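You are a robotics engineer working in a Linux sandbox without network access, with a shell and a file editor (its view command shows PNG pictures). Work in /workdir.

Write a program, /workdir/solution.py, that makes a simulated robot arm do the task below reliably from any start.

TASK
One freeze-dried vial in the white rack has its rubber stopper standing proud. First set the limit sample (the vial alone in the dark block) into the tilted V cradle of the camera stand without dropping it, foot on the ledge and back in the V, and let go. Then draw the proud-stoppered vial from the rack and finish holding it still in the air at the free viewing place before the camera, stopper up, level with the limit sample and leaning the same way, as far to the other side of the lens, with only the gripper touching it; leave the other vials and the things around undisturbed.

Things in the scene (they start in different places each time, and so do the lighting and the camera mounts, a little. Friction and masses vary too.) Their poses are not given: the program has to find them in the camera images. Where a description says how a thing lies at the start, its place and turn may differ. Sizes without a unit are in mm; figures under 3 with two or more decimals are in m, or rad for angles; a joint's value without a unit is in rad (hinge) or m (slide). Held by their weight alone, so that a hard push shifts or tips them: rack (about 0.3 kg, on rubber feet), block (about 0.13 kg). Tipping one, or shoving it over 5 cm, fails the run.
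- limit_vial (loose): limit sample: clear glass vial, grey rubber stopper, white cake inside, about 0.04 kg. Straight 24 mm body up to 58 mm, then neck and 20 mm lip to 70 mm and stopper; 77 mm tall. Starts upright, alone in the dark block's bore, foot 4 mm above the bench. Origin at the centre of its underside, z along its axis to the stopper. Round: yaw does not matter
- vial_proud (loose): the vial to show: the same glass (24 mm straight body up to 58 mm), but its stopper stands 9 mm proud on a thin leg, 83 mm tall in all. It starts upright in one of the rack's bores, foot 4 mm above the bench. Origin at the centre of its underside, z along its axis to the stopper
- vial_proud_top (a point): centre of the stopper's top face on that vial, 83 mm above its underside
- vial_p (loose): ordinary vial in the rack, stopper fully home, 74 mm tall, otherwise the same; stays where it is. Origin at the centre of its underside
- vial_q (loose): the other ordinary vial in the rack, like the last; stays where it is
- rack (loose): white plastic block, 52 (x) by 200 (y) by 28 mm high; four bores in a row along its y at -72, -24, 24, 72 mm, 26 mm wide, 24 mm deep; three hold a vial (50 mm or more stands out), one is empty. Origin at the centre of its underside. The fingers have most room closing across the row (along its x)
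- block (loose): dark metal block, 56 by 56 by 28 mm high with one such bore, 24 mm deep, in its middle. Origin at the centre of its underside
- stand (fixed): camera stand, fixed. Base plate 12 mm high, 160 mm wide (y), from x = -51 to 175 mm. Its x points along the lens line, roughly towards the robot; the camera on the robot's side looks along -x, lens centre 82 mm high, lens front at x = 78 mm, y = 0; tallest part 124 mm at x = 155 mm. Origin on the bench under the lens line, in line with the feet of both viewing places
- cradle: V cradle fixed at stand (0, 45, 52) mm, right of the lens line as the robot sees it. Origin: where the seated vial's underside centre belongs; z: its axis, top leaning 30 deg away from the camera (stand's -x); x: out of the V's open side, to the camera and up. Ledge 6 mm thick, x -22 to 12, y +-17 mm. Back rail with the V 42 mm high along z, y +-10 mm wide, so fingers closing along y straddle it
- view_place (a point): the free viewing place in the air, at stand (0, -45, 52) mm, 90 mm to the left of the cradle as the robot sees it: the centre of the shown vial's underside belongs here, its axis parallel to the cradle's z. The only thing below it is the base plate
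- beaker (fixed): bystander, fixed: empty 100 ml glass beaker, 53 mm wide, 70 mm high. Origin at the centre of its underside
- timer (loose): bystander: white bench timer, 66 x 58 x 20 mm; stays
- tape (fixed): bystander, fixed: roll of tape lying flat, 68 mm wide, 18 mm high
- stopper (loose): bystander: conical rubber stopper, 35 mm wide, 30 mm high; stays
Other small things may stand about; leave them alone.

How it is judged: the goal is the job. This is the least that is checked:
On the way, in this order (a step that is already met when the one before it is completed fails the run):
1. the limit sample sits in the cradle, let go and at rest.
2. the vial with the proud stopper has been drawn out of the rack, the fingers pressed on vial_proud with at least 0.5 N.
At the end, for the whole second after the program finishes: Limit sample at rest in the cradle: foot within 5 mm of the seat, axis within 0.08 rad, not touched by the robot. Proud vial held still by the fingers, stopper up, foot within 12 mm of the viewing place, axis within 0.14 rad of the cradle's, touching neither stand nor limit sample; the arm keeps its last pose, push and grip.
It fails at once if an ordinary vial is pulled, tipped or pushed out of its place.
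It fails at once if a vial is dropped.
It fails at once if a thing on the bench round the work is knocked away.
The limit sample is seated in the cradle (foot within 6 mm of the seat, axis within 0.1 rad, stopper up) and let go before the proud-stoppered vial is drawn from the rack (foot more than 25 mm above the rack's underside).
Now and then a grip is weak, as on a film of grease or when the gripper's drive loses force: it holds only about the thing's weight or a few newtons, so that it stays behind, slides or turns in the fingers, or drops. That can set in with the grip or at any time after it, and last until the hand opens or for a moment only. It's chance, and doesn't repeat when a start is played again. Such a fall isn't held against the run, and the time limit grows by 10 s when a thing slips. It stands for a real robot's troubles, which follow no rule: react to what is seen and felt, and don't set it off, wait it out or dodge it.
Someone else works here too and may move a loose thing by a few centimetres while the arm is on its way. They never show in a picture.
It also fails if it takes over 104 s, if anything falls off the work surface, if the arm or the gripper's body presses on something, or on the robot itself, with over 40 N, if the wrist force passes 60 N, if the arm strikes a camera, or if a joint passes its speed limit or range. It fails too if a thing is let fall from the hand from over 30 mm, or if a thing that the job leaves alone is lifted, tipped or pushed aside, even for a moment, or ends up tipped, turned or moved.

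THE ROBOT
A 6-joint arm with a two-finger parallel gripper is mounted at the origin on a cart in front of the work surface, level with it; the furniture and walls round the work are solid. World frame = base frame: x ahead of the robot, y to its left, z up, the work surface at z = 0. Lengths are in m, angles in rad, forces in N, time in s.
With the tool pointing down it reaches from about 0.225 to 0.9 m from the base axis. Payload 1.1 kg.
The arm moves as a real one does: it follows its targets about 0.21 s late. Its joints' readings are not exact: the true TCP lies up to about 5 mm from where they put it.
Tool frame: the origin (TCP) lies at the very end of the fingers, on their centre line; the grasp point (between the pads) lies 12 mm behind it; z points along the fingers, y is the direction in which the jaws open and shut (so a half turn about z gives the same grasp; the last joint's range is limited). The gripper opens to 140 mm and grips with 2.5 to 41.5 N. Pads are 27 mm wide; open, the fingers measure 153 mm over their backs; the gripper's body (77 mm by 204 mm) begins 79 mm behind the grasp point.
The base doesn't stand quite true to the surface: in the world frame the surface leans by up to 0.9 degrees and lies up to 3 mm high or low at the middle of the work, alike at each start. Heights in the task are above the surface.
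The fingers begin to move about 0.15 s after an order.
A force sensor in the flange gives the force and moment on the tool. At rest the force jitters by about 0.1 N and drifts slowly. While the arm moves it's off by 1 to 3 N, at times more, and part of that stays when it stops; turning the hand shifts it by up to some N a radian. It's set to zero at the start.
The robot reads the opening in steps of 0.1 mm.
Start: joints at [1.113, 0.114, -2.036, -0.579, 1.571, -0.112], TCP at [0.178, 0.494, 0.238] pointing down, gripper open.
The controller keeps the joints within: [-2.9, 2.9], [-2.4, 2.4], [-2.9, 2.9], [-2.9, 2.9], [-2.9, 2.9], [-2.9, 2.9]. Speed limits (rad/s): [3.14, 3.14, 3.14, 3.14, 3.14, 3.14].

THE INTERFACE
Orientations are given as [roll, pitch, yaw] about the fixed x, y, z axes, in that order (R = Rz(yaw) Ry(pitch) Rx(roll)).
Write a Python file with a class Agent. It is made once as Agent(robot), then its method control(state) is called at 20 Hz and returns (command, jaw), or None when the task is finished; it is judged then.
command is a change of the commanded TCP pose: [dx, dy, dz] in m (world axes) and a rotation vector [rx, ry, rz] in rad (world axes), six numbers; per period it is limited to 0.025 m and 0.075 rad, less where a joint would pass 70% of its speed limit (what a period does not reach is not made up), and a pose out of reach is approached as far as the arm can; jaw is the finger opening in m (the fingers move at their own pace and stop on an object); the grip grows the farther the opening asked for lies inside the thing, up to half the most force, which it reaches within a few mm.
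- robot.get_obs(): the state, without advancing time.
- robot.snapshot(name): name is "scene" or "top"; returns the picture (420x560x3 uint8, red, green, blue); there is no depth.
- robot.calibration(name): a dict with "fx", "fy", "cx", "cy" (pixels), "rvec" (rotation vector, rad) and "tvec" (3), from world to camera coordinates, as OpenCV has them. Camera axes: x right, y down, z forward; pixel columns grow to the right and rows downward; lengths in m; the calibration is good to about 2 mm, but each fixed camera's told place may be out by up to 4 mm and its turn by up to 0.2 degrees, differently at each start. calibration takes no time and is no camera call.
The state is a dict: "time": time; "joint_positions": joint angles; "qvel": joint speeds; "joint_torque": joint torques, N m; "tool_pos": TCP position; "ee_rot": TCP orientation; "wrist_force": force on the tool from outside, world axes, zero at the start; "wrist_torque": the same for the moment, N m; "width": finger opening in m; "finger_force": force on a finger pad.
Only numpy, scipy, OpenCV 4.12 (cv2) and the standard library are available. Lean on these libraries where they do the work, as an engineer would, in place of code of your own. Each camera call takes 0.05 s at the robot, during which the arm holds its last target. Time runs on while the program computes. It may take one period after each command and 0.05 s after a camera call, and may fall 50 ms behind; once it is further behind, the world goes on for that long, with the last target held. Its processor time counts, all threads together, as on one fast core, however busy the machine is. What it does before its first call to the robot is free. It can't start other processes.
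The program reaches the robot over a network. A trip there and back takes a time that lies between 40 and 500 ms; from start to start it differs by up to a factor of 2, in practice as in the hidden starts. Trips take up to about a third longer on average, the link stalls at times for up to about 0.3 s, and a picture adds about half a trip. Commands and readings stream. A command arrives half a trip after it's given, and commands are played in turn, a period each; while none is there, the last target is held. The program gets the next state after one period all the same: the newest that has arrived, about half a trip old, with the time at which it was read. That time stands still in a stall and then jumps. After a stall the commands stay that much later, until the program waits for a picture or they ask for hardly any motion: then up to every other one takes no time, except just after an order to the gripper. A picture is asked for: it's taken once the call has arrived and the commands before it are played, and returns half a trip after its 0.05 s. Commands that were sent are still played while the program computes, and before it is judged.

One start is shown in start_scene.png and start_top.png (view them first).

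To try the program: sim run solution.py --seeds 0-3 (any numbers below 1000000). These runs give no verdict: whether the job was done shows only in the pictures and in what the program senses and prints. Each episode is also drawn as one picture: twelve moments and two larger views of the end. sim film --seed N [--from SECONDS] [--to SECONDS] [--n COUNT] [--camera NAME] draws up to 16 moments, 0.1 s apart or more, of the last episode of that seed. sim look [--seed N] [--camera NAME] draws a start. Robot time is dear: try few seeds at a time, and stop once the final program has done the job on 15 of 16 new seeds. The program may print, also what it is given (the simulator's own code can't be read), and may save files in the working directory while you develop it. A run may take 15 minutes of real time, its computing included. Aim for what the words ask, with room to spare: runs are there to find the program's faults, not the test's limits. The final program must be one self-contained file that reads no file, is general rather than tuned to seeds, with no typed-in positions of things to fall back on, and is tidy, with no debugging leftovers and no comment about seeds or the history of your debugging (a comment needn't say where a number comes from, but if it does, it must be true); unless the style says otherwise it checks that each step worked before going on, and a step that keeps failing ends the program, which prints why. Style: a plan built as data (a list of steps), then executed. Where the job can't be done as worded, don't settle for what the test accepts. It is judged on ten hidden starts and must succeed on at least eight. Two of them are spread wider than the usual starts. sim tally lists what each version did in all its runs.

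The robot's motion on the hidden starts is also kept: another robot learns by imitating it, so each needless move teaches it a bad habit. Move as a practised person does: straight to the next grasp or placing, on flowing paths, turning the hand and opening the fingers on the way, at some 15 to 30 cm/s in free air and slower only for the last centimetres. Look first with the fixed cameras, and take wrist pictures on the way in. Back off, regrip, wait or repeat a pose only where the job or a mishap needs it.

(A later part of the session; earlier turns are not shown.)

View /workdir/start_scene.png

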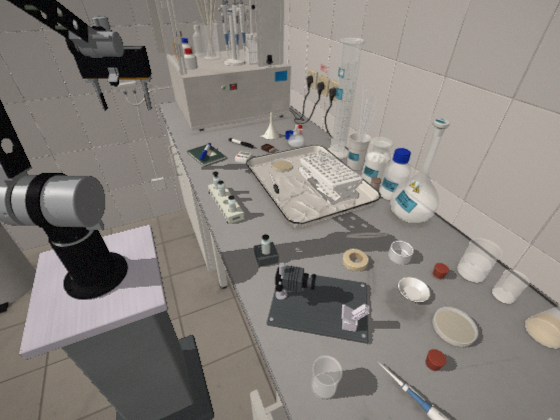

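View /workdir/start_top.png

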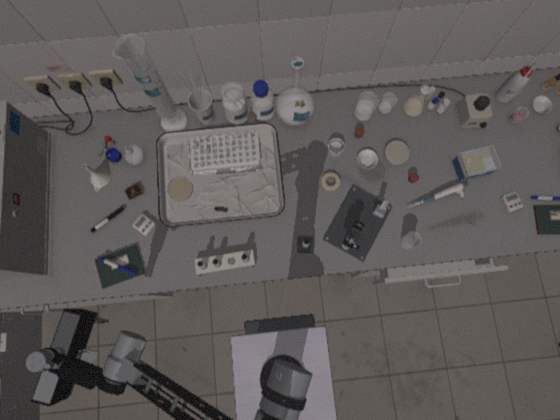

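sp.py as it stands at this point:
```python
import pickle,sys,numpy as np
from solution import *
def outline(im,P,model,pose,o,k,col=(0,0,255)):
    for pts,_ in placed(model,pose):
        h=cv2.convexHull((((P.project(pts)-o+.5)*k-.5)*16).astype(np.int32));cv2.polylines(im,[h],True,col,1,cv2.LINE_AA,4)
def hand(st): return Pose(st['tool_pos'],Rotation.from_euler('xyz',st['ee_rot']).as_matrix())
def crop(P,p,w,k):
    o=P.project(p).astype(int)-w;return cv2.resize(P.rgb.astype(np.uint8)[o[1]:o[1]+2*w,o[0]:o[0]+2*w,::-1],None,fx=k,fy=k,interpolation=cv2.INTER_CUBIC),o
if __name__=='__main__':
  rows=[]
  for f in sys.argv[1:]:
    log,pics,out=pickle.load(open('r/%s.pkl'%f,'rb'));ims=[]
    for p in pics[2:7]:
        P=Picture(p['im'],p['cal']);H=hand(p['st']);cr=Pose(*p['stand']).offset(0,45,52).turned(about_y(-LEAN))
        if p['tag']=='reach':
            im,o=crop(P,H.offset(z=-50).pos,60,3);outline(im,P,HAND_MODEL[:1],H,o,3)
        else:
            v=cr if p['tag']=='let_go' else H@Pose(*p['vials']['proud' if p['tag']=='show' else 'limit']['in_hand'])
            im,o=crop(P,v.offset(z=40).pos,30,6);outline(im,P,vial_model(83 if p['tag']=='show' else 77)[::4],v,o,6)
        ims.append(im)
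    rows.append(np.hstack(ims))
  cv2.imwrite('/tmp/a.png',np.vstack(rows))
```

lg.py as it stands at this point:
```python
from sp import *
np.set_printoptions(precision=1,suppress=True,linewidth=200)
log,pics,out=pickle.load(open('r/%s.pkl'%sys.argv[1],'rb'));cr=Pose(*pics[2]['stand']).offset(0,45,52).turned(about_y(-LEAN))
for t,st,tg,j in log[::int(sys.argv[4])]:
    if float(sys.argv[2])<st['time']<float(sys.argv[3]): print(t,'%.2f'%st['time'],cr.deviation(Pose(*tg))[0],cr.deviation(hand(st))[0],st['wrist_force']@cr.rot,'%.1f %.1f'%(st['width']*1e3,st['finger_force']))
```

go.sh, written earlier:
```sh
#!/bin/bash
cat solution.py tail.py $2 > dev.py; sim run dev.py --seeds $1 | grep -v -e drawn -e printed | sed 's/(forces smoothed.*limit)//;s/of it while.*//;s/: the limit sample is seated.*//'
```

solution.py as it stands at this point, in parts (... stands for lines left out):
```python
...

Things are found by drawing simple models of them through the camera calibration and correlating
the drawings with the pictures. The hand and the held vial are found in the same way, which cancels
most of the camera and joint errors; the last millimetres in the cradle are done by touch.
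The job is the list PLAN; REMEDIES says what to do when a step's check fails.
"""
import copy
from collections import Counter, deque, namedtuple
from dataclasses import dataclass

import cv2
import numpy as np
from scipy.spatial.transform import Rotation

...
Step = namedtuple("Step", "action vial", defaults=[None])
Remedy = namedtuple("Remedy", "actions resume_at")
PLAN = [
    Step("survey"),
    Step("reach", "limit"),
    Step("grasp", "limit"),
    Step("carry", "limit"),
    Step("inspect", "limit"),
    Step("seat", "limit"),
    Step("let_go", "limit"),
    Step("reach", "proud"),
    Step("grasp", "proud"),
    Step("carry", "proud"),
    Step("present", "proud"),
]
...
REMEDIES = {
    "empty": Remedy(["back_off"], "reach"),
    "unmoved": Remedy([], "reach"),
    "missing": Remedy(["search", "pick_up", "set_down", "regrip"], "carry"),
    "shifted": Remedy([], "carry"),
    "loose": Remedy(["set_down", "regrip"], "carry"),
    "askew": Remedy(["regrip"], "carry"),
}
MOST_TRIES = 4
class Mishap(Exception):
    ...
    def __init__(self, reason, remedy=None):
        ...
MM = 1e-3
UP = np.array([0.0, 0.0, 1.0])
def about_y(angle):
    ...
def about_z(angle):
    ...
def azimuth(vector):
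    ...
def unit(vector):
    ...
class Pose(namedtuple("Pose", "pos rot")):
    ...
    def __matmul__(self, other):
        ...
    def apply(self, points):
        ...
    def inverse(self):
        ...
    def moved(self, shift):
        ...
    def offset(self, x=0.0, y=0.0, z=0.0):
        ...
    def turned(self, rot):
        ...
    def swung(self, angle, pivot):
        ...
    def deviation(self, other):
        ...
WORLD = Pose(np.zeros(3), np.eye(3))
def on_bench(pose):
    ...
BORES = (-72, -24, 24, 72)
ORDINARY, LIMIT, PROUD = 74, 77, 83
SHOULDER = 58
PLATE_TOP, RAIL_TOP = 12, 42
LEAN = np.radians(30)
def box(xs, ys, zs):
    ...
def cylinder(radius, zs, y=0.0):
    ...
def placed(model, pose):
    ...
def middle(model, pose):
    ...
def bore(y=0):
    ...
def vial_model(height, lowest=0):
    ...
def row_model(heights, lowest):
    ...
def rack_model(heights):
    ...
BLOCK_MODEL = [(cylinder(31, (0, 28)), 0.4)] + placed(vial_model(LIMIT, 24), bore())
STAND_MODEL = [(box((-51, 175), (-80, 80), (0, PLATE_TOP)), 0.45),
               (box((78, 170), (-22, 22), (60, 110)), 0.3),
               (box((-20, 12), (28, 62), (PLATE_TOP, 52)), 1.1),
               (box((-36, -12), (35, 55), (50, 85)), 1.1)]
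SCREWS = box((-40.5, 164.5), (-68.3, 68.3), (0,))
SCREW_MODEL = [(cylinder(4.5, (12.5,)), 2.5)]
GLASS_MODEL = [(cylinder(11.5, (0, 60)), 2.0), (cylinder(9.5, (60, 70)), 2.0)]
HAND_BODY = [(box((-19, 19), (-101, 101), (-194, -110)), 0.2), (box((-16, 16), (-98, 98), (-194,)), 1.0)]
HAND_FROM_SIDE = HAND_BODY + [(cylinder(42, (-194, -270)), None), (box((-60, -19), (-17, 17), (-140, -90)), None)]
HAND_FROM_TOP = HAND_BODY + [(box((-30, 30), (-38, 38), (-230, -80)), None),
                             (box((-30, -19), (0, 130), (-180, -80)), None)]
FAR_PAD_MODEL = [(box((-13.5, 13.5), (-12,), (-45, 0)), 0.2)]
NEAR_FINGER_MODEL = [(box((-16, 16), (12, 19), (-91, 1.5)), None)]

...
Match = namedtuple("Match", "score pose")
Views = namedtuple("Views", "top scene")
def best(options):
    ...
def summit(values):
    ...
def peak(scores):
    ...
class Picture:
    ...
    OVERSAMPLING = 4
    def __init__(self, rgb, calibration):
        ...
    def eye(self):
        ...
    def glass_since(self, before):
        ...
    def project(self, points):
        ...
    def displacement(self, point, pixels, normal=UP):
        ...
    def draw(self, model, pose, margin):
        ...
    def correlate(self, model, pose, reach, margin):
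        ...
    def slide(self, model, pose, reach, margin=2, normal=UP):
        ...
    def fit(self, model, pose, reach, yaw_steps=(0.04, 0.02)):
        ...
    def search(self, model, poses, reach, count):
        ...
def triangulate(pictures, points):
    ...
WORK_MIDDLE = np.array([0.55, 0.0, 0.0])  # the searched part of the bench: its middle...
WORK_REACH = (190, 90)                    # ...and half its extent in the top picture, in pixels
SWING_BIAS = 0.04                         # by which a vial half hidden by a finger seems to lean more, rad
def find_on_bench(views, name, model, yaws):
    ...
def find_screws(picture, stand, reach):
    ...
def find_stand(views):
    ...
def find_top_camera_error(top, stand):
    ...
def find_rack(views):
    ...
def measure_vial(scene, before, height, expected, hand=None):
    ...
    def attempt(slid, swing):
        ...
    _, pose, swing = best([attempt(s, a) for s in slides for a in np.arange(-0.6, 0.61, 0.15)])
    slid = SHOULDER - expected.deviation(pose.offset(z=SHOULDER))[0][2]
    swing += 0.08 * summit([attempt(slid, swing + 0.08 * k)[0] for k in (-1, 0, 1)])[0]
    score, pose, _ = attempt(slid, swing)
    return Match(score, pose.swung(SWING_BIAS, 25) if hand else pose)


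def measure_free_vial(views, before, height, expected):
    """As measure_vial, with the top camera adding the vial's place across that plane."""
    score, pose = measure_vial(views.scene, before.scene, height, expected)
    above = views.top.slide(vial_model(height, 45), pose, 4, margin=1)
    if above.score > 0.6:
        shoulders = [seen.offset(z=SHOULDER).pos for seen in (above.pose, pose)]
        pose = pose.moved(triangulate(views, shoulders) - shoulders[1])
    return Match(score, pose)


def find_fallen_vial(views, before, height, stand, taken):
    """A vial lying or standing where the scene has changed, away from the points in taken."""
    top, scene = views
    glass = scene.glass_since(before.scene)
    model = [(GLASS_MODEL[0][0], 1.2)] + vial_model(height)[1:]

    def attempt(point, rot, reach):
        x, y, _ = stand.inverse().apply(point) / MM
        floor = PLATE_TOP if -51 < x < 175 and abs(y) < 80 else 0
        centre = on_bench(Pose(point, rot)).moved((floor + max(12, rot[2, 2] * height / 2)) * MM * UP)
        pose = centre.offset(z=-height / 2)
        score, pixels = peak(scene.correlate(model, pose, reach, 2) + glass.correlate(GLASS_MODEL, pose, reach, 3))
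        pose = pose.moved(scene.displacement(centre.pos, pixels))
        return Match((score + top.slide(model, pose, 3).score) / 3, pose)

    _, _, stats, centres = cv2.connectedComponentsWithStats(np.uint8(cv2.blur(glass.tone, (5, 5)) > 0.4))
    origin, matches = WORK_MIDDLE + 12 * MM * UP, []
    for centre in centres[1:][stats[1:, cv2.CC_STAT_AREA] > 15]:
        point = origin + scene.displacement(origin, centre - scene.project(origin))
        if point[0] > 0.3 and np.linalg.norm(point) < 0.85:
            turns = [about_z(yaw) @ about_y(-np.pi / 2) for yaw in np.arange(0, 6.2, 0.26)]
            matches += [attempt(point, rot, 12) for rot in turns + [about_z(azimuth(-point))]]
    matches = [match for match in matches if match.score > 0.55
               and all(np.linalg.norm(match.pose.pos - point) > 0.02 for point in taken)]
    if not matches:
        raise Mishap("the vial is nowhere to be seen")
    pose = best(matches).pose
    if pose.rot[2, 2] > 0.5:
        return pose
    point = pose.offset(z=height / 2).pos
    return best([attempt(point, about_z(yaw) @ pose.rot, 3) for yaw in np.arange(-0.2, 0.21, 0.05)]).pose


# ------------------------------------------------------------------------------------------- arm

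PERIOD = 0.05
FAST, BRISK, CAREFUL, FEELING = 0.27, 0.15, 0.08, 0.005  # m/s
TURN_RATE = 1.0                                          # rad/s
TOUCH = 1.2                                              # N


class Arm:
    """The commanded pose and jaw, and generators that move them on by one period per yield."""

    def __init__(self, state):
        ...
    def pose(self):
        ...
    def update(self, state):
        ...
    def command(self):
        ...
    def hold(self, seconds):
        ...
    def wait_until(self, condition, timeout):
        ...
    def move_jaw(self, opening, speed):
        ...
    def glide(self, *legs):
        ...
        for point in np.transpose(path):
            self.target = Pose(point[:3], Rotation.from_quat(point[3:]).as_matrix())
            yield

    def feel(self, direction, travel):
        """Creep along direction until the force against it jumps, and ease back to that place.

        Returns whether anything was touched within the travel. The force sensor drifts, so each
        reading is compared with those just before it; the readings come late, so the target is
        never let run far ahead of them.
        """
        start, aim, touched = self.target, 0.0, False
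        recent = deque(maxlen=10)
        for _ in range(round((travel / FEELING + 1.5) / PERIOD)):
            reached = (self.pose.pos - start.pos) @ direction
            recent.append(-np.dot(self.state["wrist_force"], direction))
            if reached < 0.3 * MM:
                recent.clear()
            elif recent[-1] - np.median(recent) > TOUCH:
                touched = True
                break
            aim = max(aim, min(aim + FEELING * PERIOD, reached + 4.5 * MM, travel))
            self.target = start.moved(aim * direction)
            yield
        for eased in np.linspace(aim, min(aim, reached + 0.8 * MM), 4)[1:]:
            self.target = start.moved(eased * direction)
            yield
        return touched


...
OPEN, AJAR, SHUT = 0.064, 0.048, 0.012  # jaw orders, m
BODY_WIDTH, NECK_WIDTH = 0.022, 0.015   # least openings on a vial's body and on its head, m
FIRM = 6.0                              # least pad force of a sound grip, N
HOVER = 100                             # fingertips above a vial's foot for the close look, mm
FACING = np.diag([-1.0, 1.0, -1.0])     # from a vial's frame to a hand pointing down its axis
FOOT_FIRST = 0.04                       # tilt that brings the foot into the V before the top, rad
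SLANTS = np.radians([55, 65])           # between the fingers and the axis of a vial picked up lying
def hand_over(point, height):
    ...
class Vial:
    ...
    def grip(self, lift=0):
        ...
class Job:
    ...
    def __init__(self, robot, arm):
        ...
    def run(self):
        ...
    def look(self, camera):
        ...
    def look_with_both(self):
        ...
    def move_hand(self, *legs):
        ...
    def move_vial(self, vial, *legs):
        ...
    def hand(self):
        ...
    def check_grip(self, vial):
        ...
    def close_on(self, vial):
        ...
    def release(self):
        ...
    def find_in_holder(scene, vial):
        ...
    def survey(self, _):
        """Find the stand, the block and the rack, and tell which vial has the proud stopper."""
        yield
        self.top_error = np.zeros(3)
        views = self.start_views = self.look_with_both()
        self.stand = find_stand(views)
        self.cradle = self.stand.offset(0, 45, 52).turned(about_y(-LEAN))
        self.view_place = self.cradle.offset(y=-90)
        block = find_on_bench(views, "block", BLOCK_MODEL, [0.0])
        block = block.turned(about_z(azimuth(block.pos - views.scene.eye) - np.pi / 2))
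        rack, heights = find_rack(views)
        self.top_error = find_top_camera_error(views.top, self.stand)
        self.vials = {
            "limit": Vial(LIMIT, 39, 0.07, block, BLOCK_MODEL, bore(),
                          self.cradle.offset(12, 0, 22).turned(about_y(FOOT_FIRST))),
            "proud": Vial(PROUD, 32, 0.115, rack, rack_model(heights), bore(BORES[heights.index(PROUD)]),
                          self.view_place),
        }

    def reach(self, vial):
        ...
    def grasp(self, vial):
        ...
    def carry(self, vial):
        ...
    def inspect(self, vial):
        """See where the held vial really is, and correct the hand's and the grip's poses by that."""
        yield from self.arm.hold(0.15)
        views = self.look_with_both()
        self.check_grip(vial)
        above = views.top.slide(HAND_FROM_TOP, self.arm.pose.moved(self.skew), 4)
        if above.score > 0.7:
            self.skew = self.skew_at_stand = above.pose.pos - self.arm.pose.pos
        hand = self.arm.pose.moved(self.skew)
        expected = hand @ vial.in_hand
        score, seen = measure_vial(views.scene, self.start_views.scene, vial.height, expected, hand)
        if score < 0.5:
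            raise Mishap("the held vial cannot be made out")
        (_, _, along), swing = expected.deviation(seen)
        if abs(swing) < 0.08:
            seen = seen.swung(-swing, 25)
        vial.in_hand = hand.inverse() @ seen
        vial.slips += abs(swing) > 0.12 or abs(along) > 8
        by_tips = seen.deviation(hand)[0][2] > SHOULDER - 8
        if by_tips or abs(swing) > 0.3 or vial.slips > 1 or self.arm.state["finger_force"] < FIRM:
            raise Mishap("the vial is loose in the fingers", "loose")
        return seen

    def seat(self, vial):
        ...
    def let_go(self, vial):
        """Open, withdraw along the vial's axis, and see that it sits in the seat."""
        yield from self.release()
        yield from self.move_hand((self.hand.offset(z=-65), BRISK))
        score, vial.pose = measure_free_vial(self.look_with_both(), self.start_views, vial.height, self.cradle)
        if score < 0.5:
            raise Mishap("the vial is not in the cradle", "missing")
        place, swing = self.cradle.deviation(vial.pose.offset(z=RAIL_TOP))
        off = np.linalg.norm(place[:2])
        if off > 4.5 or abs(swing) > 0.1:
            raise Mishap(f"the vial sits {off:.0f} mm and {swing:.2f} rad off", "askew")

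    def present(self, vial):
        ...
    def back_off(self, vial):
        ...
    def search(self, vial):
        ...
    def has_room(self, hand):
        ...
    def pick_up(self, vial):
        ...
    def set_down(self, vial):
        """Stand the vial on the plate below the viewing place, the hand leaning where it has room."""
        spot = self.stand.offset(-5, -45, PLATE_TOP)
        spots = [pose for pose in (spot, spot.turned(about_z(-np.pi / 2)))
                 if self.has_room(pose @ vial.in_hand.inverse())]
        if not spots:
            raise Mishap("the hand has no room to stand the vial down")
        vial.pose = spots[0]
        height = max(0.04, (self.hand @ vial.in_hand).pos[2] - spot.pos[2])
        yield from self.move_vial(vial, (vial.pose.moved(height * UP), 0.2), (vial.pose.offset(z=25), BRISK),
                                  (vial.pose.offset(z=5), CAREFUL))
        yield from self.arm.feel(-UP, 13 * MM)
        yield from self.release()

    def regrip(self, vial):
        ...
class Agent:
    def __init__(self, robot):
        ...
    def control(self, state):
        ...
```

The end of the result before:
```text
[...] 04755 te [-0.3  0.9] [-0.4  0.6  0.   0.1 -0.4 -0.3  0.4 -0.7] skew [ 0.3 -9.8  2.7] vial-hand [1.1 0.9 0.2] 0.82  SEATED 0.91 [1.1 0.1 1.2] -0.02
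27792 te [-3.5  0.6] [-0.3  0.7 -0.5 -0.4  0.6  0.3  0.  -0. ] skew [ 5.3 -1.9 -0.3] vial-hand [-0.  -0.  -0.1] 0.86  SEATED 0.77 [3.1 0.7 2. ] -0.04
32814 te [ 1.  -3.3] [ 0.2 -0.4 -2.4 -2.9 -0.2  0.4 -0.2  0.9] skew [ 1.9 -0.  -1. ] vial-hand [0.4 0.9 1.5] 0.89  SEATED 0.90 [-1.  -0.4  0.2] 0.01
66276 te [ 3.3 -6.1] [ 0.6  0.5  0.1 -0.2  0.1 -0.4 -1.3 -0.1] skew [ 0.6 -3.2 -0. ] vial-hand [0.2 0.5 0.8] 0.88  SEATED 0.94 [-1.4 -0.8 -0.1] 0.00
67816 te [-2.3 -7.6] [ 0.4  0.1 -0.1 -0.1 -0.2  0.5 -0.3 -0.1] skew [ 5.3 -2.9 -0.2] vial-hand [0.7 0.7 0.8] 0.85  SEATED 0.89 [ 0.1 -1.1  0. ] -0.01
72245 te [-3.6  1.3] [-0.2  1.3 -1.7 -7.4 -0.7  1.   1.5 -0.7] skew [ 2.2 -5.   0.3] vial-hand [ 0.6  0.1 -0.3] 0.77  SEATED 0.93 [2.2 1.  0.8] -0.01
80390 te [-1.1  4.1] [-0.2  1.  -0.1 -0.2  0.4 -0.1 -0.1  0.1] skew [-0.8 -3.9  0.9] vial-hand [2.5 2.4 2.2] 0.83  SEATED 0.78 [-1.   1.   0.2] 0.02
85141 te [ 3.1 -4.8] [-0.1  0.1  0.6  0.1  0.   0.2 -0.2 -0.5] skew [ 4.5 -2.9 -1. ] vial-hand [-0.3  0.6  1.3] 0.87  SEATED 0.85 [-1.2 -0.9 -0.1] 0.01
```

```bash
cd /workdir; python3 - <<'E'
s=open('solution.py').read()
def rep(a,b):
    global s
    assert s.count(a)==1,a
    s=s.replace(a,b)
a=s.index('def measure_free_vial');b=s.index('def find_fallen_vial')
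s=s[:a]+'''def shift_seen_from_top(views, pose):
    """What the top camera adds to measure_vial: a shift along the scene camera's line of sight."""
    above = views.top.slide(SHOULDER_FROM_TOP, pose, 3, margin=1)
    if above.score < 0.62:
        return np.zeros(3)
    shoulders = [seen.offset(z=SHOULDER).pos for seen in (above.pose, pose)]
    return triangulate(views, shoulders) - shoulders[1]


'''+s[b:]
rep('HAND_BODY = [','SHOULDER_FROM_TOP = [(cylinder(11, (40, 56)), 1.7), (cylinder(11, (57, 62)), 2.3), (cylinder(9, (70, 77)), 0.7)]\nHAND_BODY = [')
rep('''        if above.score > 0.7:
            self.skew = self.skew_at_stand = above.pose.pos - self.arm.pose.pos
''','''        if above.score > 0.7:
            self.skew = above.pose.pos - self.arm.pose.pos
''')
rep('''        (_, _, along), swing = expected.deviation(seen)
''','''        shift = shift_seen_from_top(views, seen) / 2  # the hand and the vial are trusted alike
        hand, expected, seen = (pose.moved(shift) for pose in (hand, expected, seen))
        self.skew = self.skew_at_stand = self.skew + shift
        (_, _, along), swing = expected.deviation(seen)
''')
rep('''        score, vial.pose = measure_free_vial(self.look_with_both(), self.start_views, vial.height, self.cradle)
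        if score < 0.5:
            raise Mishap("the vial is not in the cradle", "missing")
''','''        views = self.look_with_both()
        score, seen = measure_vial(views.scene, self.start_views.scene, vial.height, self.cradle)
        if score < 0.5:
            raise Mishap("the vial is not in the cradle", "missing")
        vial.pose = seen.moved(shift_seen_from_top(views, seen))
''')
a=s.index('        Returns whether anything was touched');b=s.index('            aim = max(aim')
s=s[:a]+'''        Returns whether anything was touched within the travel. The force sensor drifts, so its zero
        is taken on the way. The readings come late: they count only once they show the creeping,
        and the target is never let run far ahead of them.
        """
        start, aim, touched = self.target, 0.0, False
        forces = []
        for _ in range(round((travel / FEELING + 1.0) / PERIOD)):
            reached = (self.pose.pos - start.pos) @ direction
            if reached > 0.3 * MM:
                forces.append(-np.dot(self.state["wrist_force"], direction))
                touched = np.mean(forces[-2:]) - np.median(forces) > TOUCH
                if touched:
                    break
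'''+s[b:]
rep('force against it jumps','force against it rises')
rep('TOUCH = 1.2 ','TOUCH = 1.0 ')
rep('Counter, deque, namedtuple','Counter, namedtuple')
rep('16 * MM','13 * MM')
rep('self.arm.feel(-UP, 13 * MM)','self.arm.feel(-UP, 18 * MM)')
open('solution.py','w').write(s)
s=open('tail.py').read()
a=s.index('_mf=');b=s.index('_f=Arm')
s=s[:a]+'''_st=shift_seen_from_top
def shift_seen_from_top(v,p):
    d=_st(v,p); f=sys._getframe(1)
    if f.f_code.co_name=='let_go':
        q,a=f.f_locals['self'].cradle.deviation(p.moved(d).offset(z=42)); print(' SEATED %.2f'%f.f_locals['score'],q-[0,0,42],'%.2f'%a,'' if d.any() else 'NOTOP')
    else: print('   top',d@p.rot/MM)
    return d
'''+s[b:]
open('tail.py','w').write(s)
E
cat > i2.py <<'E'

_s=Job.survey
def survey(self,_):
    yield from _s(self,_)
    g=np.random.default_rng(int(abs(self.start_views.scene.eye[0])*1e6))
    for v in self.vials.values():
        a=g.uniform(0,6.28); v.holder=v.holder.moved(.045*np.array([np.cos(a),np.sin(a),0])).turned(about_z(g.uniform(-.3,.3)))
Job.survey=survey
E
mv r r5; mkdir r; ./go.sh 36-39 i2.py;  ./go.sh 40-47
```

```text
seed 36: ran (47.66 s, 2.68 s 
  peaks : {'wrist_N': 7.47, 'joint_speed': 0.46}
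     holder MOVED [ 6.3 43.7 -0.1] 0.00
     held 0.85 0.96 [-0.5  0.  -1.7] -0.04 vs goal [ 1.3 -5.6 -1.6]
       top [0.6 1.  1.1]
     feel True 5.9
     feel True 5.5
     SEATED 0.83 [1.7 1.2 0.8] -0.01 
     holder MOVED [43.1  8.5 -0.1] 0.30
     held 0.80 0.95 [-3.2  0.  -5.7] 0.43 vs goal [-1.7 -1.5 -5.6]
       top [0. 0. 0.]
    27.9 s, present proud: the vial is loose in the fingers
     feel True 9.1
    34.4 s, regrip proud: the fingers have not closed firmly on the vial's body
    36.4 s, back_off proud: the vial is not seen in its bore
    41.4 s, pick_up proud: the hand has no room where the vial lies
    42.9 s, pick_up proud: the hand has no room where the vial lies
    44.4 s, pick_up proud: the hand has no room where the vial lies
    45.9 s, pick_up proud: the hand has no room where the vial lies
    Giving up: pick_up has failed 4 times.
    key 45751
seed 37: ran (30.04 s, 1.2 s 
  peaks : {'wrist_N': 8.03, 'joint_speed': 0.29}
     holder MOVED [ 33.7 -28.5   0. ] 0.00
     held 0.93 0.93 [ 1.4  0.  -0.8] -0.02 vs goal [ 3.  -5.4 -0.8]
       top [0.  0.7 1.1]
     feel True 5.8
     feel True 5.2
     SEATED 0.86 [ 1.8 -0.9  0.5] -0.03 
     holder MOVED [37.  26.5  0.1] 0.00
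     held 0.92 0.94 [-1.4  0.  -1.1] 0.01 vs goal [-1.1 -1.3 -0.4]
       top [-1.2 -0.1  0.7]
    Done
    key 45641
seed 38: ran (44.16 s, 1.36 s 
  peaks : {'wrist_N': 9.1, 'joint_speed': 0.28}
     holder MOVED [ 19.6 -40.4   0.1] 0.00
     held 0.87 0.95 [-1.5 -0.   0.1] -0.00 vs goal [ 0.  -5.5  0.1]
       top [-0.1 -0.2 -0.5]
     feel True 13.0
     feel True 7.9
     SEATED 0.76 [ 2.2 -1.8  0.4] -0.18 
    21.2 s, let_go limit: the vial sits 3 mm and -0.18 rad off
     held 0.82 0.96 [-2.6  0.   1.5] 0.03 vs goal [-3.   1.2  2.5]
       top [ 0.6  0.1 -0.5]
     feel True 6.0
     feel True 2.6
     SEATED 0.75 [ 0.9 -2.3 -0.7] -0.03 
     holder MOVED [-31.3 -31.2   0.1] 0.14
     held 0.85 0.96 [-0.2 -0.  -4.5] 0.00 vs goal [-0.1 -1.5 -3.7]
       top [-1.   0.3  2.1]
    Done
    key 09673
seed 39: ran (33.07 s, 1.39 s 
  peaks : {'wrist_N': 10.4, 'joint_speed': 0.24}
     holder MOVED [  8.8 -42.6  -0. ] 0.00
     held 0.89 0.94 [2.1 0.  1.2] -0.07 vs goal [ 4.5 -6.4  0.7]
       top [1.  1.1 0.4]
     feel True 4.6
     feel True 5.6
     SEATED 0.82 [2.4 0.3 0.5] -0.02 
     holder MOVED [ 22.7 -38.2   0. ] 0.23
     held 0.72 0.94 [-4.  -0.  -6.7] 0.01 vs goal [-3.9 -4.  -5.8]
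       top [-0.5  1.4  2.9]
     held 0.69 0.94 [3.5 0.  7.5] -0.06 vs goal [5.7 2.2 7.1]
       top [ 0.6  0.5 -0.2]
     held 0.74 0.94 [ 0.   0.  -4.5] -0.02 vs goal [-0.2 -0.3 -3.5]
       top [-0.2  1.1  2.1]
    Done
    key 30243
4 run
seed 40: ran (33.81 s, 1.43 s 
  peaks : {'wrist_N': 7.47, 'joint_speed': 0.3}
     held 0.91 0.92 [-1.8  0.   0.1] -0.03 vs goal [-0.1 -4.8  0.1]
       top [2.1 1.5 1.3]
     feel True 5.8
     feel True 6.0
     SEATED 0.91 [ 1.  -0.   0.5] -0.02 
    23.2 s, carry proud: the vial has slid down to its neck
    23.4 s, carry proud: the fingers are empty
     held 0.89 0.94 [-2.1  0.   0.3] -0.00 vs goal [-1.7 -1.4  1. ]
       top [1.1 1.7 2.1]
    Done
    key 29993
seed 41: ran (42.25 s, 1.31 s 
  peaks : {'wrist_N': 8.72, 'joint_speed': 0.27}
    8.0 s, carry limit: the vial has slid down to its neck
    8.2 s, carry limit: the fingers are empty
     held 0.87 0.92 [ 2.3 -0.   0.1] -0.03 vs goal [ 3.7 -3.5  0.2]
       top [0.3 0.3 0.3]
     feel True 4.6
     feel True 5.1
     SEATED 0.80 [ 1.1 -0.6  0.3] -0.03 
    30.5 s, carry proud: the vial has slid down to its neck
    30.7 s, carry proud: the fingers are empty
     held 0.86 0.91 [0.6 0.  0.3] -0.03 vs goal [ 2.  -2.4  0.4]
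       top [0.2 1.  1.7]
    Done
    key 54931
seed 42: ran (30.63 s, 1.23 s 
  peaks : {'wrist_N': 6.56, 'joint_speed': 0.29}
     held 0.84 0.96 [-4.6 -0.  -2.6] 0.06 vs goal [-3.9 -6.4 -2.1]
       top [-0.4  0.1  0.9]
     feel True 3.5
     feel True 5.0
     SEATED 0.74 [3.2 2.1 0.7] -0.01 
     held 0.80 0.95 [-2.7  0.  -5.4] 0.01 vs goal [-1.4 -1.5 -5.2]
       top [-1.   0.4  2.2]
    Done
    key 19681
seed 43: ran (31.82 s, 1.2 s 
  peaks : {'wrist_N': 8.07, 'joint_speed': 0.29}
     held 0.93 0.94 [-1.8  0.   0.3] 0.00 vs goal [-1.9 -5.   1.2]
       top [0.7 1.1 1.3]
     feel True 7.0
     feel True 5.2
     SEATED 0.90 [-1.2 -1.2 -0.2] -0.01 
     held 0.82 0.90 [ 3.2 -0.  -1.6] -0.03 vs goal [ 3.7 -1.7 -1.1]
       top [1.1 1.8 1.6]
    Done
    key 74628
seed 44: ran (29.79 s, 1.18 s 
  peaks : {'wrist_N': 10.97, 'joint_speed': 0.3}
     held 0.88 0.93 [-0.3  0.   0.2] -0.03 vs goal [ 1.1 -3.6  0.3]
       top [0.5 0.6 0.5]
     feel True 5.7
     feel True 6.2
     SEATED 0.87 [ 0.2 -0.3  1. ] 0.02 
     held 0.86 0.93 [-2.5  0.   1.4] 0.00 vs goal [-2.6 -4.4  2.5]
       top [0.3 2.  2.6]
    Done
    key 58566
seed 45: ran (29.72 s, 1.23 s 
  peaks : {'wrist_N': 6.0, 'joint_speed': 0.3}
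     held 0.88 0.92 [-1.3  0.  -0.1] -0.00 vs goal [ 0.8 -5.7 -0.3]
       top [ 0.2 -0.1 -0.6]
     feel True 6.3
     feel True 6.3
     SEATED 0.84 [-0.1 -1.4 -0.3] -0.02 
     held 0.92 0.89 [-2.5  0.  -1.7] 0.02 vs goal [-3.4 -2.4 -0.3]
       top [-0.1  0.9  1.9]
    Done
    key 96540
seed 46: ran (41.93 s, 1.33 s 
  peaks : {'wrist_N': 7.33, 'joint_speed': 0.3}
     held 0.92 0.91 [-1.3  0.  -2.2] -0.02 vs goal [ 2.5 -5.7 -3.4]
       top [1.6 2.1 3.2]
     feel True 5.9
     feel True 5.7
     SEATED 0.71 [4.1 0.  0.3] -0.14 
    18.9 s, let_go limit: the vial sits 4 mm and -0.14 rad off
     held 0.88 0.92 [-10.9   0.   -1.5] 0.14 vs goal [-10.5  -1.9  -1. ]
       top [1.3 1.7 2.2]
     feel True 5.7
     feel True 5.0
     SEATED 0.72 [3.3 0.3 0.5] -0.07 
     held 0.95 0.92 [-4.7 -0.  -6.6] 0.03 vs goal [-4.3 -1.  -6. ]
       top [0.1 1.5 3.6]
    Done
    key 56370
seed 47: ran (29.27 s, 1.18 s 
  peaks : {'wrist_N': 11.52, 'joint_speed': 0.28}
     held 0.93 0.93 [-1.2 -0.  -0.7] -0.02 vs goal [-1.4 -5.2  0.3]
       top [0.4 0.7 1. ]
     feel True 6.4
     feel True 5.3
     SEATED 0.92 [ 0.6 -0.1  1.7] -0.01 
     held 0.90 0.94 [ 0.3 -0.  -3.4] 0.01 vs goal [ 1.  -1.2 -2.9]
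       top [-0.4  1.2  2.5]
    Done
    key 62411
8 run
```

```bash
cd /workdir; cat > t15.py <<'E'
from sp import *
np.set_printoptions(precision=1,suppress=True,linewidth=200)
ims=[]
for f in sys.argv[1:]:
    f,sel=f.split(':');sel=[int(x) for x in sel.split(',')];n=-1
    log,pics,out=pickle.load(open('r/%s.pkl'%f,'rb'))
    B=Picture(pics[1]['im'],pics[1]['cal']);cr=Pose(*pics[2]['stand']).offset(0,45,52).turned(about_y(-LEAN))
    for a,b in zip(pics[2:],pics[3:]):
        if a['cam']=='top' and a['tag'] in('inspect','let_go'):
            n+=1
            if n not in sel: continue
            top=Picture(a['im'],a['cal']);top.view=top.view@WORLD.moved(a['te']);sc=Picture(b['im'],b['cal'])
            v=b['vials']['limit' if abs(cr.deviation(hand(b['st']))[0][1])<45 else 'proud']
            H=top.slide(HAND_FROM_TOP,hand(b['st']).moved(b['skew']),4).pose;e=H@Pose(*v['in_hand'])
            if a['tag']=='let_go': H,e=None,cr
            m=measure_vial(sc,B,v['height'],e,H);print(f,n,round(m.score,2),*e.deviation(m.pose),b['st']['width'],b['st']['finger_force'])
            im,o=crop(sc,e.offset(z=40).pos,28,5)
            g=sc.glass_since(B).tone;g=cv2.cvtColor(cv2.resize(np.clip(80+150*g[o[1]:o[1]+56,o[0]:o[0]+56],0,255).astype(np.uint8),None,fx=5,fy=5,interpolation=2),8)
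            raw=im.copy()
            for I in(im,g):
              for pts,_ in placed(vial_model(v['height'])[::4],m.pose):
                for q in cv2.convexHull(((sc.project(pts)-o+.5)*5).astype(np.int32))[:,0]: cv2.circle(I,tuple(q),1,(0,0,255),-1)
            ims.append(np.vstack([im,g]))
cv2.imwrite('/tmp/a.png',np.hstack(ims[:7]))
E
python3 t15.py 45751:2 09673:1 56370:1,2 30243:2,3 19681:1; python3 lg.py 45751 26 34.6 4; python3 lg.py 09673 12.5 18.5 4; sim film --seed 36 --from 27.5 --to 35 --n 16
```

View /tmp/a.png

```text
45751 2 0.8 [-3.2  0.  -5.7] 0.4343899206817154 0.023472 20.67721218802035
09673 1 0.76 [11.7 -0.   3.1] -0.1795880492776632 0.047952 0.0
56370 1 0.71 [ 9.8 -0.   1.5] -0.14223247915506348 0.047952 0.0
56370 2 0.88 [-10.9   0.   -1.5] 0.1361332485079767 0.023328 20.73167172144167
30243 2 0.72 [-4.  -0.  -6.7] 0.008901058658957578 0.023472 20.749954283237457
30243 3 0.69 [3.5 0.  7.5] -0.059830949306488114 0.023472 20.75005978345871
19681 1 0.74 [ 1.9  0.  -1.5] -0.012320166453718976 0.047952 0.0
carry 26.07 [  52.3 -165.2   34.7] [ 135.8 -229.3    0.4] [ 3.4  0.5 -1.9] 23.5 20.7
carry 26.27 [  23.2 -141.8   46.6] [ 105.  -205.8   13.9] [ 4.5  1.  -2. ] 23.5 20.7
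carry 26.47 [   8.3 -119.5   46.1] [  74.1 -182.3   27.4] [ 3.3 -0.2 -0.9] 23.5 20.7
carry 26.65 [  2.5 -97.8  37.7] [  46.  -160.6   39.6] [ 5.4 -0.8 -0.6] 23.5 20.7
carry 26.87 [ -1.5 -82.   31.4] [  19.6 -135.1   47.5] [ 5.2 -0.4 -1.7] 23.5 20.7
carry 27.07 [ -2.2 -79.4  30.3] [   8.7 -113.1   43.1] [ 5.2 -0.4 -1.2] 23.5 20.7
set_down 27.27 [ -2.2 -79.3  30.4] [  1.9 -93.2  36.6] [ 5.2  0.3 -2. ] 23.5 20.7
set_down 28.23 [ -3.1 -79.1  32.1] [ -1.7 -80.2  31. ] [ 5.  -0.6 -1.7] 23.5 20.7
set_down 28.43 [-10.6 -78.9  22.2] [ -2.1 -80.1  30.4] [ 4.9 -0.5 -1.9] 23.5 20.7
set_down 28.62 [-17.3 -78.9  10.7] [ -3.6 -79.9  31.1] [ 5.  -0.8 -1.9] 23.5 20.7
set_down 28.82 [-18.6 -78.9   8.4] [ -8.9 -79.8  24.4] [ 5.6  0.2 -0.9] 23.5 20.7
set_down 29.02 [-18.6 -78.9   8.4] [-15.2 -79.7  13.5] [ 4.6 -0.2 -1.5] 23.5 20.7
set_down 29.22 [-19.1 -78.9   7.6] [-17.6 -79.7   9.9] [ 4.9  0.1 -1.7] 23.5 20.7
set_down 29.41 [-19.6 -78.9   6.7] [-18.1 -79.7   9.4] [ 5.1  0.2 -1.6] 23.5 20.7
set_down 29.62 [-20.1 -78.9   5.8] [-18.5 -79.7   8.4] [ 5.2 -0.2 -1.6] 23.5 20.7
set_down 29.82 [-20.6 -78.9   5. ] [-19.  -79.6   7.5] [ 4.7 -0.4 -1.5] 23.5 20.7
set_down 30.02 [-21.1 -78.9   4.1] [-19.6 -79.6   6.6] [ 4.6 -0.3 -1.4] 23.5 20.7
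set_down 30.23 [-21.6 -78.9   3.2] [-20.  -79.6   5.7] [ 4.7 -0.5 -1.5] 23.5 20.7
set_down 30.43 [-22.1 -78.9   2.4] [-20.5 -79.6   4.8] [ 4.7 -0.1 -1.1] 23.5 20.7
set_down 30.62 [-22.6 -78.9   1.5] [-21.  -79.6   4. ] [ 4.5 -0.3 -1.5] 23.5 20.7
set_down 30.82 [-23.1 -78.9   0.6] [-21.5 -79.6   3.1] [ 4.8 -0.4 -1.3] 23.5 20.7
set_down 31.01 [-23.6 -78.9  -0.2] [-22.  -79.6   2.3] [ 4.5 -0.1 -1.5] 23.5 20.7
set_down 31.23 [-24.1 -78.9  -1.1] [-22.6 -79.6   1.5] [ 4.9 -0.2 -1. ] 23.5 20.7
set_down 31.43 [-23.1 -78.9   0.6] [-23.1 -79.6   1.3] [ 7.5 -0.   1.7] 23.5 20.7
set_down 31.62 [-23.1 -78.9   0.6] [-23.5 -79.6   1.2] [9.8 0.  3.7] 23.5 20.7
set_down 31.82 [-23.1 -78.9   0.6] [-23.5 -79.6   1.2] [9.7 0.2 3.9] 23.5 20.7
regrip 32.02 [-23.  -78.9   0.5] [-23.2 -79.5   0.8] [ 4.8 -0.  -1.6] 25.8 0.0
regrip 32.23 [-20.3 -78.9  -0.9] [-22.9 -79.5   0.4] [ 5.1 -0.  -1.3] 45.2 0.0
regrip 32.42 [-15.2 -78.9  -3.6] [-22.7 -79.5   0.1] [ 4.6  0.6 -1. ] 48.0 0.0
regrip 32.62 [-11.9 -78.9  -5.3] [-21.6 -79.1  -0.8] [ 3.4 -0.3 -1.8] 48.0 0.0
regrip 32.82 [-11.6 -78.9  -5.5] [-17.7 -79.   -3.3] [ 4.3  0.  -1.7] 48.0 0.0
regrip 33.02 [-11.6 -78.9  -5.5] [-12.6 -79.1  -6. ] [ 3.8 -0.2 -2. ] 48.0 0.0
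regrip 33.22 [-11.6 -78.9  -5.5] [-11.3 -79.1  -5.7] [ 3.5 -1.  -1.7] 44.4 0.0
regrip 33.42 [-11.6 -78.9  -5.5] [-11.3 -79.4  -4.9] [ 3.6 -0.3 -2.1] 23.8 0.0
regrip 33.62 [-11.6 -78.9  -5.5] [-11.2 -79.6  -4.8] [ 3.3 -0.3 -2.2] 12.2 0.0
regrip 33.82 [-11.6 -78.9  -5.5] [-11.1 -79.7  -4.9] [ 3.2 -0.5 -2.4] 12.0 0.0
regrip 34.02 [-11.6 -78.9  -5.5] [-11.1 -79.7  -4.9] [ 3.3 -0.5 -2.5] 12.0 0.0
regrip 34.23 [-11.6 -78.9  -5.5] [-11.1 -79.7  -4.9] [ 3.3 -0.3 -2.6] 12.0 0.0
back_off 34.42 [-11.6 -78.9  -5.5] [-11.1 -79.7  -4.9] [ 3.3 -0.5 -2.5] 12.0 0.0
seat 12.55 [10.3  1.4 49.8] [15.7 -2.6 61.2] [ 0.1 -0.5 -0.5] 23.5 15.7
seat 12.75 [ 7.9  2.8 44.9] [15.5 -2.6 61.2] [ 0.5 -0.3 -0.6] 23.5 15.7
seat 12.95 [ 7.7  3.  44.5] [13.5 -1.3 58.5] [ 0.9 -0.2  0.2] 23.5 15.7
seat 13.16 [ 7.1  3.  44.5] [10.5  0.7 50.2] [ 0.8 -0.3  0.4] 23.5 15.7
seat 13.36 [ 6.1  3.  44.5] [ 8.7  1.9 46.1] [ 0.6 -0.9  0.1] 23.5 15.7
seat 13.56 [ 5.1  3.  44.5] [ 8.2  2.2 45.4] [ 0.8 -0.9 -0.1] 23.5 15.7
seat 13.76 [ 4.1  3.  44.5] [ 7.8  2.1 44.3] [ 0.9 -0.4 -0.1] 23.5 15.7
seat 13.95 [ 3.1  3.  44.5] [ 6.6  2.4 44.7] [ 0.7 -0.7 -0.3] 23.5 15.7
seat 14.16 [ 2.1  3.  44.5] [ 5.3  2.7 45.1] [ 0.8 -0.7 -0.5] 23.5 15.7
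seat 14.35 [ 1.1  3.  44.5] [ 4.5  2.8 45.1] [ 0.6 -0.7 -0.2] 23.5 15.7
seat 14.56 [ 0.1  3.  44.5] [ 3.5  2.9 45.1] [ 0.6 -0.6 -0.6] 23.5 15.7
seat 14.74 [-0.9  3.  44.5] [ 2.6  2.5 45.1] [ 0.7 -0.5 -0. ] 23.5 15.7
seat 14.95 [-1.9  3.  44.5] [ 1.6  2.3 45.1] [ 1.4 -0.3  0.4] 23.5 15.7
seat 15.15 [-2.9  3.  44.5] [ 0.5  2.2 45.2] [ 1.5 -0.9 -0. ] 23.5 15.7
seat 15.36 [-3.9  3.  44.5] [-0.5  2.2 45.2] [ 1.9 -1.1  0.4] 23.5 15.7
seat 15.55 [-4.9  3.  44.5] [-1.5  2.2 45.2] [ 1.4 -1.   0.3] 23.5 15.7
seat 15.75 [-5.3  3.  44.5] [-2.5  2.2 45.1] [ 1.7 -1.1  0.1] 23.6 15.7
seat 15.96 [-5.3  3.  44.5] [-3.5  2.2 45.1] [ 2.2 -0.6  0.6] 23.6 15.7
seat 16.16 [-5.3  3.  44.5] [-4.5  2.2 45.1] [ 2.1 -0.8  0.3] 23.6 15.7
seat 16.33 [-5.3  3.  44.5] [-4.8  2.2 45.1] [ 2.2 -0.4  0.3] 23.6 15.7
seat 16.55 [-5.3  3.  43.7] [-4.8  2.2 45.1] [ 2.3 -0.5  0.6] 23.6 15.7
seat 16.76 [-5.3  3.  42.7] [-4.8  2.2 45.1] [ 2.2 -0.4  0.6] 23.6 15.7
seat 16.96 [-5.3  3.  41.7] [-4.8  2.2 45.1] [ 2.2 -0.5  0.5] 23.6 15.7
seat 17.15 [-5.3  3.  40.7] [-4.9  2.2 45. ] [ 2.3 -0.6  0.8] 23.6 15.7
seat 17.35 [-5.3  3.  39.7] [-4.9  2.  43.7] [ 1.7 -1.1  0.6] 23.6 15.7
seat 17.56 [-5.3  3.  38.7] [-4.9  1.9 42.5] [ 2.1 -0.9  1.1] 23.6 15.7
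seat 17.74 [-5.3  3.  37.7] [-4.9  1.8 41.6] [ 2.2 -0.8  0.7] 23.6 15.7
seat 17.94 [-5.3  3.  36.7] [-4.9  1.7 40.6] [ 2.  -0.9  0.9] 23.6 15.7
seat 18.16 [-5.3  3.  35.7] [-5.   1.6 39.5] [ 1.6 -0.7  1. ] 23.6 15.7
seat 18.35 [-5.3  3.  34.7] [-5.1  1.8 38.7] [ 1.3 -0.9  1.8] 23.6 15.7
picture: /workdir/pics/part_3_36.png
```

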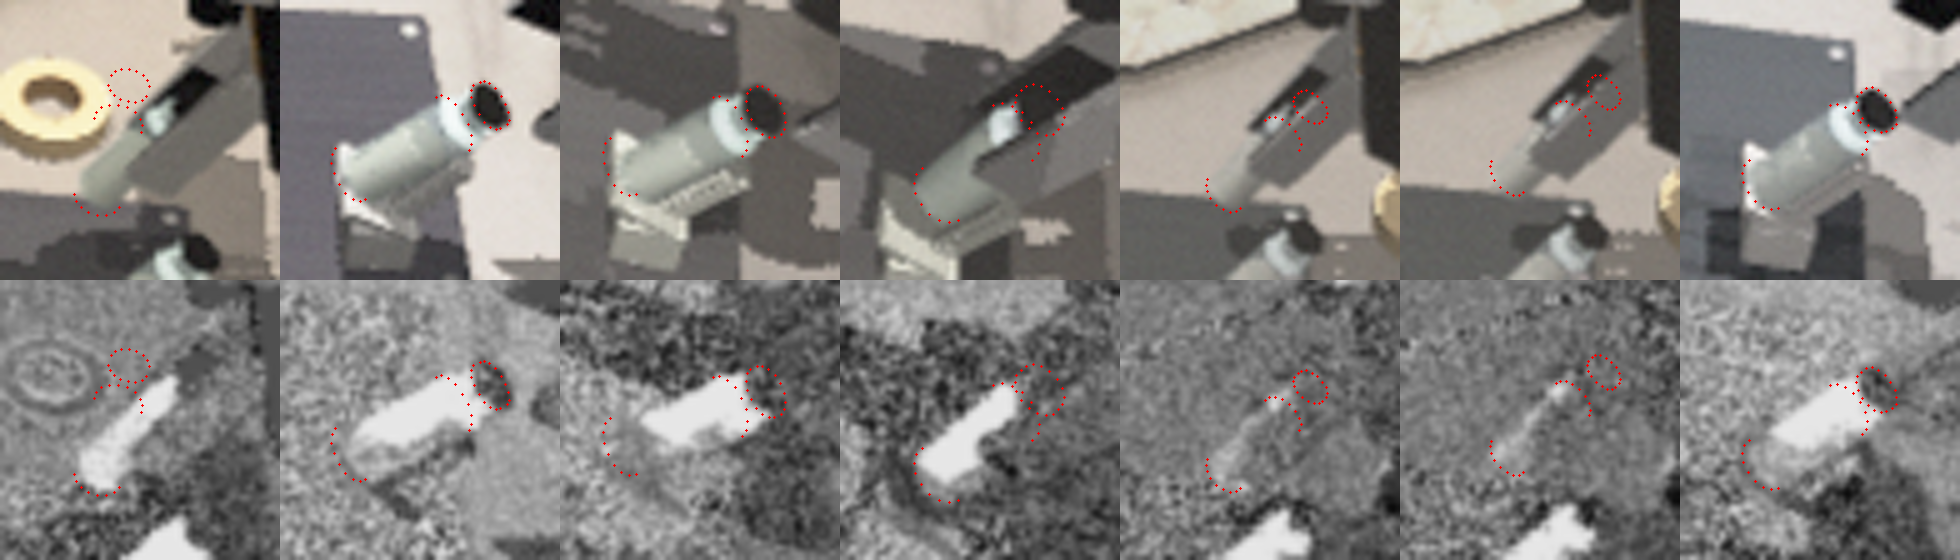

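```bash
cd /workdir; cat > mkb.py <<'E'
from sp import *
import glob
C=[];seen=set()
for f in sorted(glob.glob('r[1-9]/*.pkl'))+sorted(glob.glob('r/*.pkl')):
    log,pics,out=pickle.load(open(f,'rb'))
    B=Views(*[Picture(p['im'],p['cal']) for p in pics[:2]]);S=find_stand(B);cr=S.offset(0,45,52).turned(about_y(-LEAN));te=find_top_camera_error(B.top,S)
    i=3;got=set();inj=' '.join(o for o in out if 'INJECT' in o)
    while i<len(pics)-1:
        a,b=sorted(pics[i:i+2],key=lambda p:p['cam'],reverse=True)
        if a['cam']!='top' or b['cam']!='scene' or a['tag']!=b['tag'] or a['tag']=='search': i+=1;continue
        i+=2
        top=Picture(a['im'],a['cal']);top.view=top.view@WORLD.moved(te)
        k='limit' if abs(cr.deviation(hand(b['st']))[0][1])<45 or 'r2' in f else 'proud';v=b['vials'][k]
        kind='seated' if a['tag']=='let_go' else k
        if kind in got and 'r2' not in f: continue
        got.add(kind)
        if kind=='seated': H=None;e=t=cr
        else:
            m=top.slide(HAND_FROM_TOP,hand(b['st']).moved(b['skew']),4);H=m.pose;e=H@Pose(*v['in_hand']);t=H@Pose(*v.get('true',v['in_hand']))
            if abs(H.rot[:,2]@e.rot[:,2])<.9: continue
        C.append(dict(n=f[:-4]+' '+kind+('*' if kind in inj else ''),top=(a['im'],a['cal']),te=te,sc=(b['im'],b['cal']),B=[(p['im'],p['cal']) for p in pics[:2]],H=H and tuple(H),e=tuple(e),t=tuple(t),h=v['height']))
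pickle.dump(C,open('/tmp/bench.pkl','wb'));print(len(C))
E
python3 mkb.py; cat > bench.py <<'E'
from sp import *
import solution
np.set_printoptions(precision=2,suppress=True,linewidth=200)
C=pickle.load(open('/tmp/bench.pkl','rb'))
for c in C:
    top=Picture(*c['top']);top.view=top.view@WORLD.moved(c['te']);c['V']=Views(top,Picture(*c['sc']));c['B']=Views(*[Picture(*b) for b in c['B']])
    c['H']=c['H'] and Pose(*c['H']);c['e']=Pose(*c['e']);c['t']=Pose(*c['t'])
def report(fn,name='',worst=5):
    R=[]
    for c in C:
        m=fn(c);p,a=c['t'].deviation(m.pose.offset(z=40));R.append([a,p[0],p[2]-40,m.score])
    R=np.array(R);print('==',name)
    for k in('limit','proud','seated'):
        i=np.array([j for j,c in enumerate(C) if c['n'].endswith(k)]);r=R[i];d=abs(r[:,0]-np.median(r[:,0]))
        print(f'{k:7s}',len(i),'med',np.median(r,0),'sd',r.std(0),'min %.2f'%r[:,3].min(),[C[i[j]]['n'][:8]+' %.2f'%r[j,0] for j in np.argsort(-d)[:worst]])
    return R
if __name__=='__main__':
    report(lambda c:measure_vial(c['V'].scene,c['B'].scene,c['h'],c['e'],c['H']))
    c=[c for c in C if '45751 proud' in c['n']][0];sc=c['V'].scene;g=sc.glass_since(c['B'].scene);H=c['H']
    for a in(0,.2,.4):
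      for s in(0,8):
        p=c['e'].offset(z=-s).swung(a,58);fr=placed(NEAR_FINGER_MODEL,H)
        o=g.correlate(placed(GLASS_MODEL,p)+fr,WORLD,5,4);d=sc.correlate(placed(FAR_PAD_MODEL,H)+placed([(cylinder(12, (0, 56)), None)] + vial_model(83, 50),p)+fr,WORLD,5,0)
        print(a,s,peak(o),peak(d),peak((2*o+d)/3))
E
python3 bench.py
```

```text
140
== 
limit   46 med [-0.02 -1.38 -0.09  0.9 ] sd [0.03 1.44 1.79 0.04] min 0.79 ['r/19681  0.06', 'r1/21807 -0.07', 'r2/57457 0.04', 'r5/64060 0.04', 'r/30243  -0.07']
proud   37 med [ 0.01 -0.48 -1.82  0.86] sd [0.07 3.31 2.65 0.05] min 0.72 ['r/45751  0.43', 'r1/14687 0.09', 'r4/04755 -0.04', 'r3/80390 -0.04', 'r4/80390 -0.04']
seated  44 med [-0.02  1.48  0.79  0.86] sd [0.06 3.   1.91 0.06] min 0.68 ['r3/27792 -0.20', 'r1/21807 -0.20', 'r4/27792 -0.19', 'r/09673  -0.18', 'r/56370  -0.14']
0 0 (np.float32(0.8754609), array([-0.45,  0.02])) (np.float32(0.58849883), array([0.54, 0.61])) (np.float32(0.7142827), array([-0.2 ,  0.67]))
0 8 (np.float32(0.87081563), array([ 0.72, -1.38])) (np.float32(0.6781264), array([ 2.64, -1.2 ])) (np.float32(0.7335718), array([ 1.68, -1.07]))
0.2 0 (np.float32(0.7626922), array([-4.56, -1.87])) (np.float32(0.5380665), array([0.7 , 0.79])) (np.float32(0.49543765), array([-4.2 , -1.56]))
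0.2 8 (np.float32(0.7920884), array([-2.8 , -3.11])) (np.float32(0.6715053), array([ 2.84, -1.02])) (np.float32(0.52938896), array([-2.74, -3.16]))
0.4 0 (np.float32(0.33984163), array([-5.  ,  2.38])) (np.float32(0.47875243), array([0.86, 0.76])) (np.float32(0.2737804), array([-5.  , -1.27]))
0.4 8 (np.float32(0.74949425), array([-5.  , -4.25])) (np.float32(0.6544404), array([ 3.93, -1.81])) (np.float32(0.51531476), array([-5.  , -4.63]))
```

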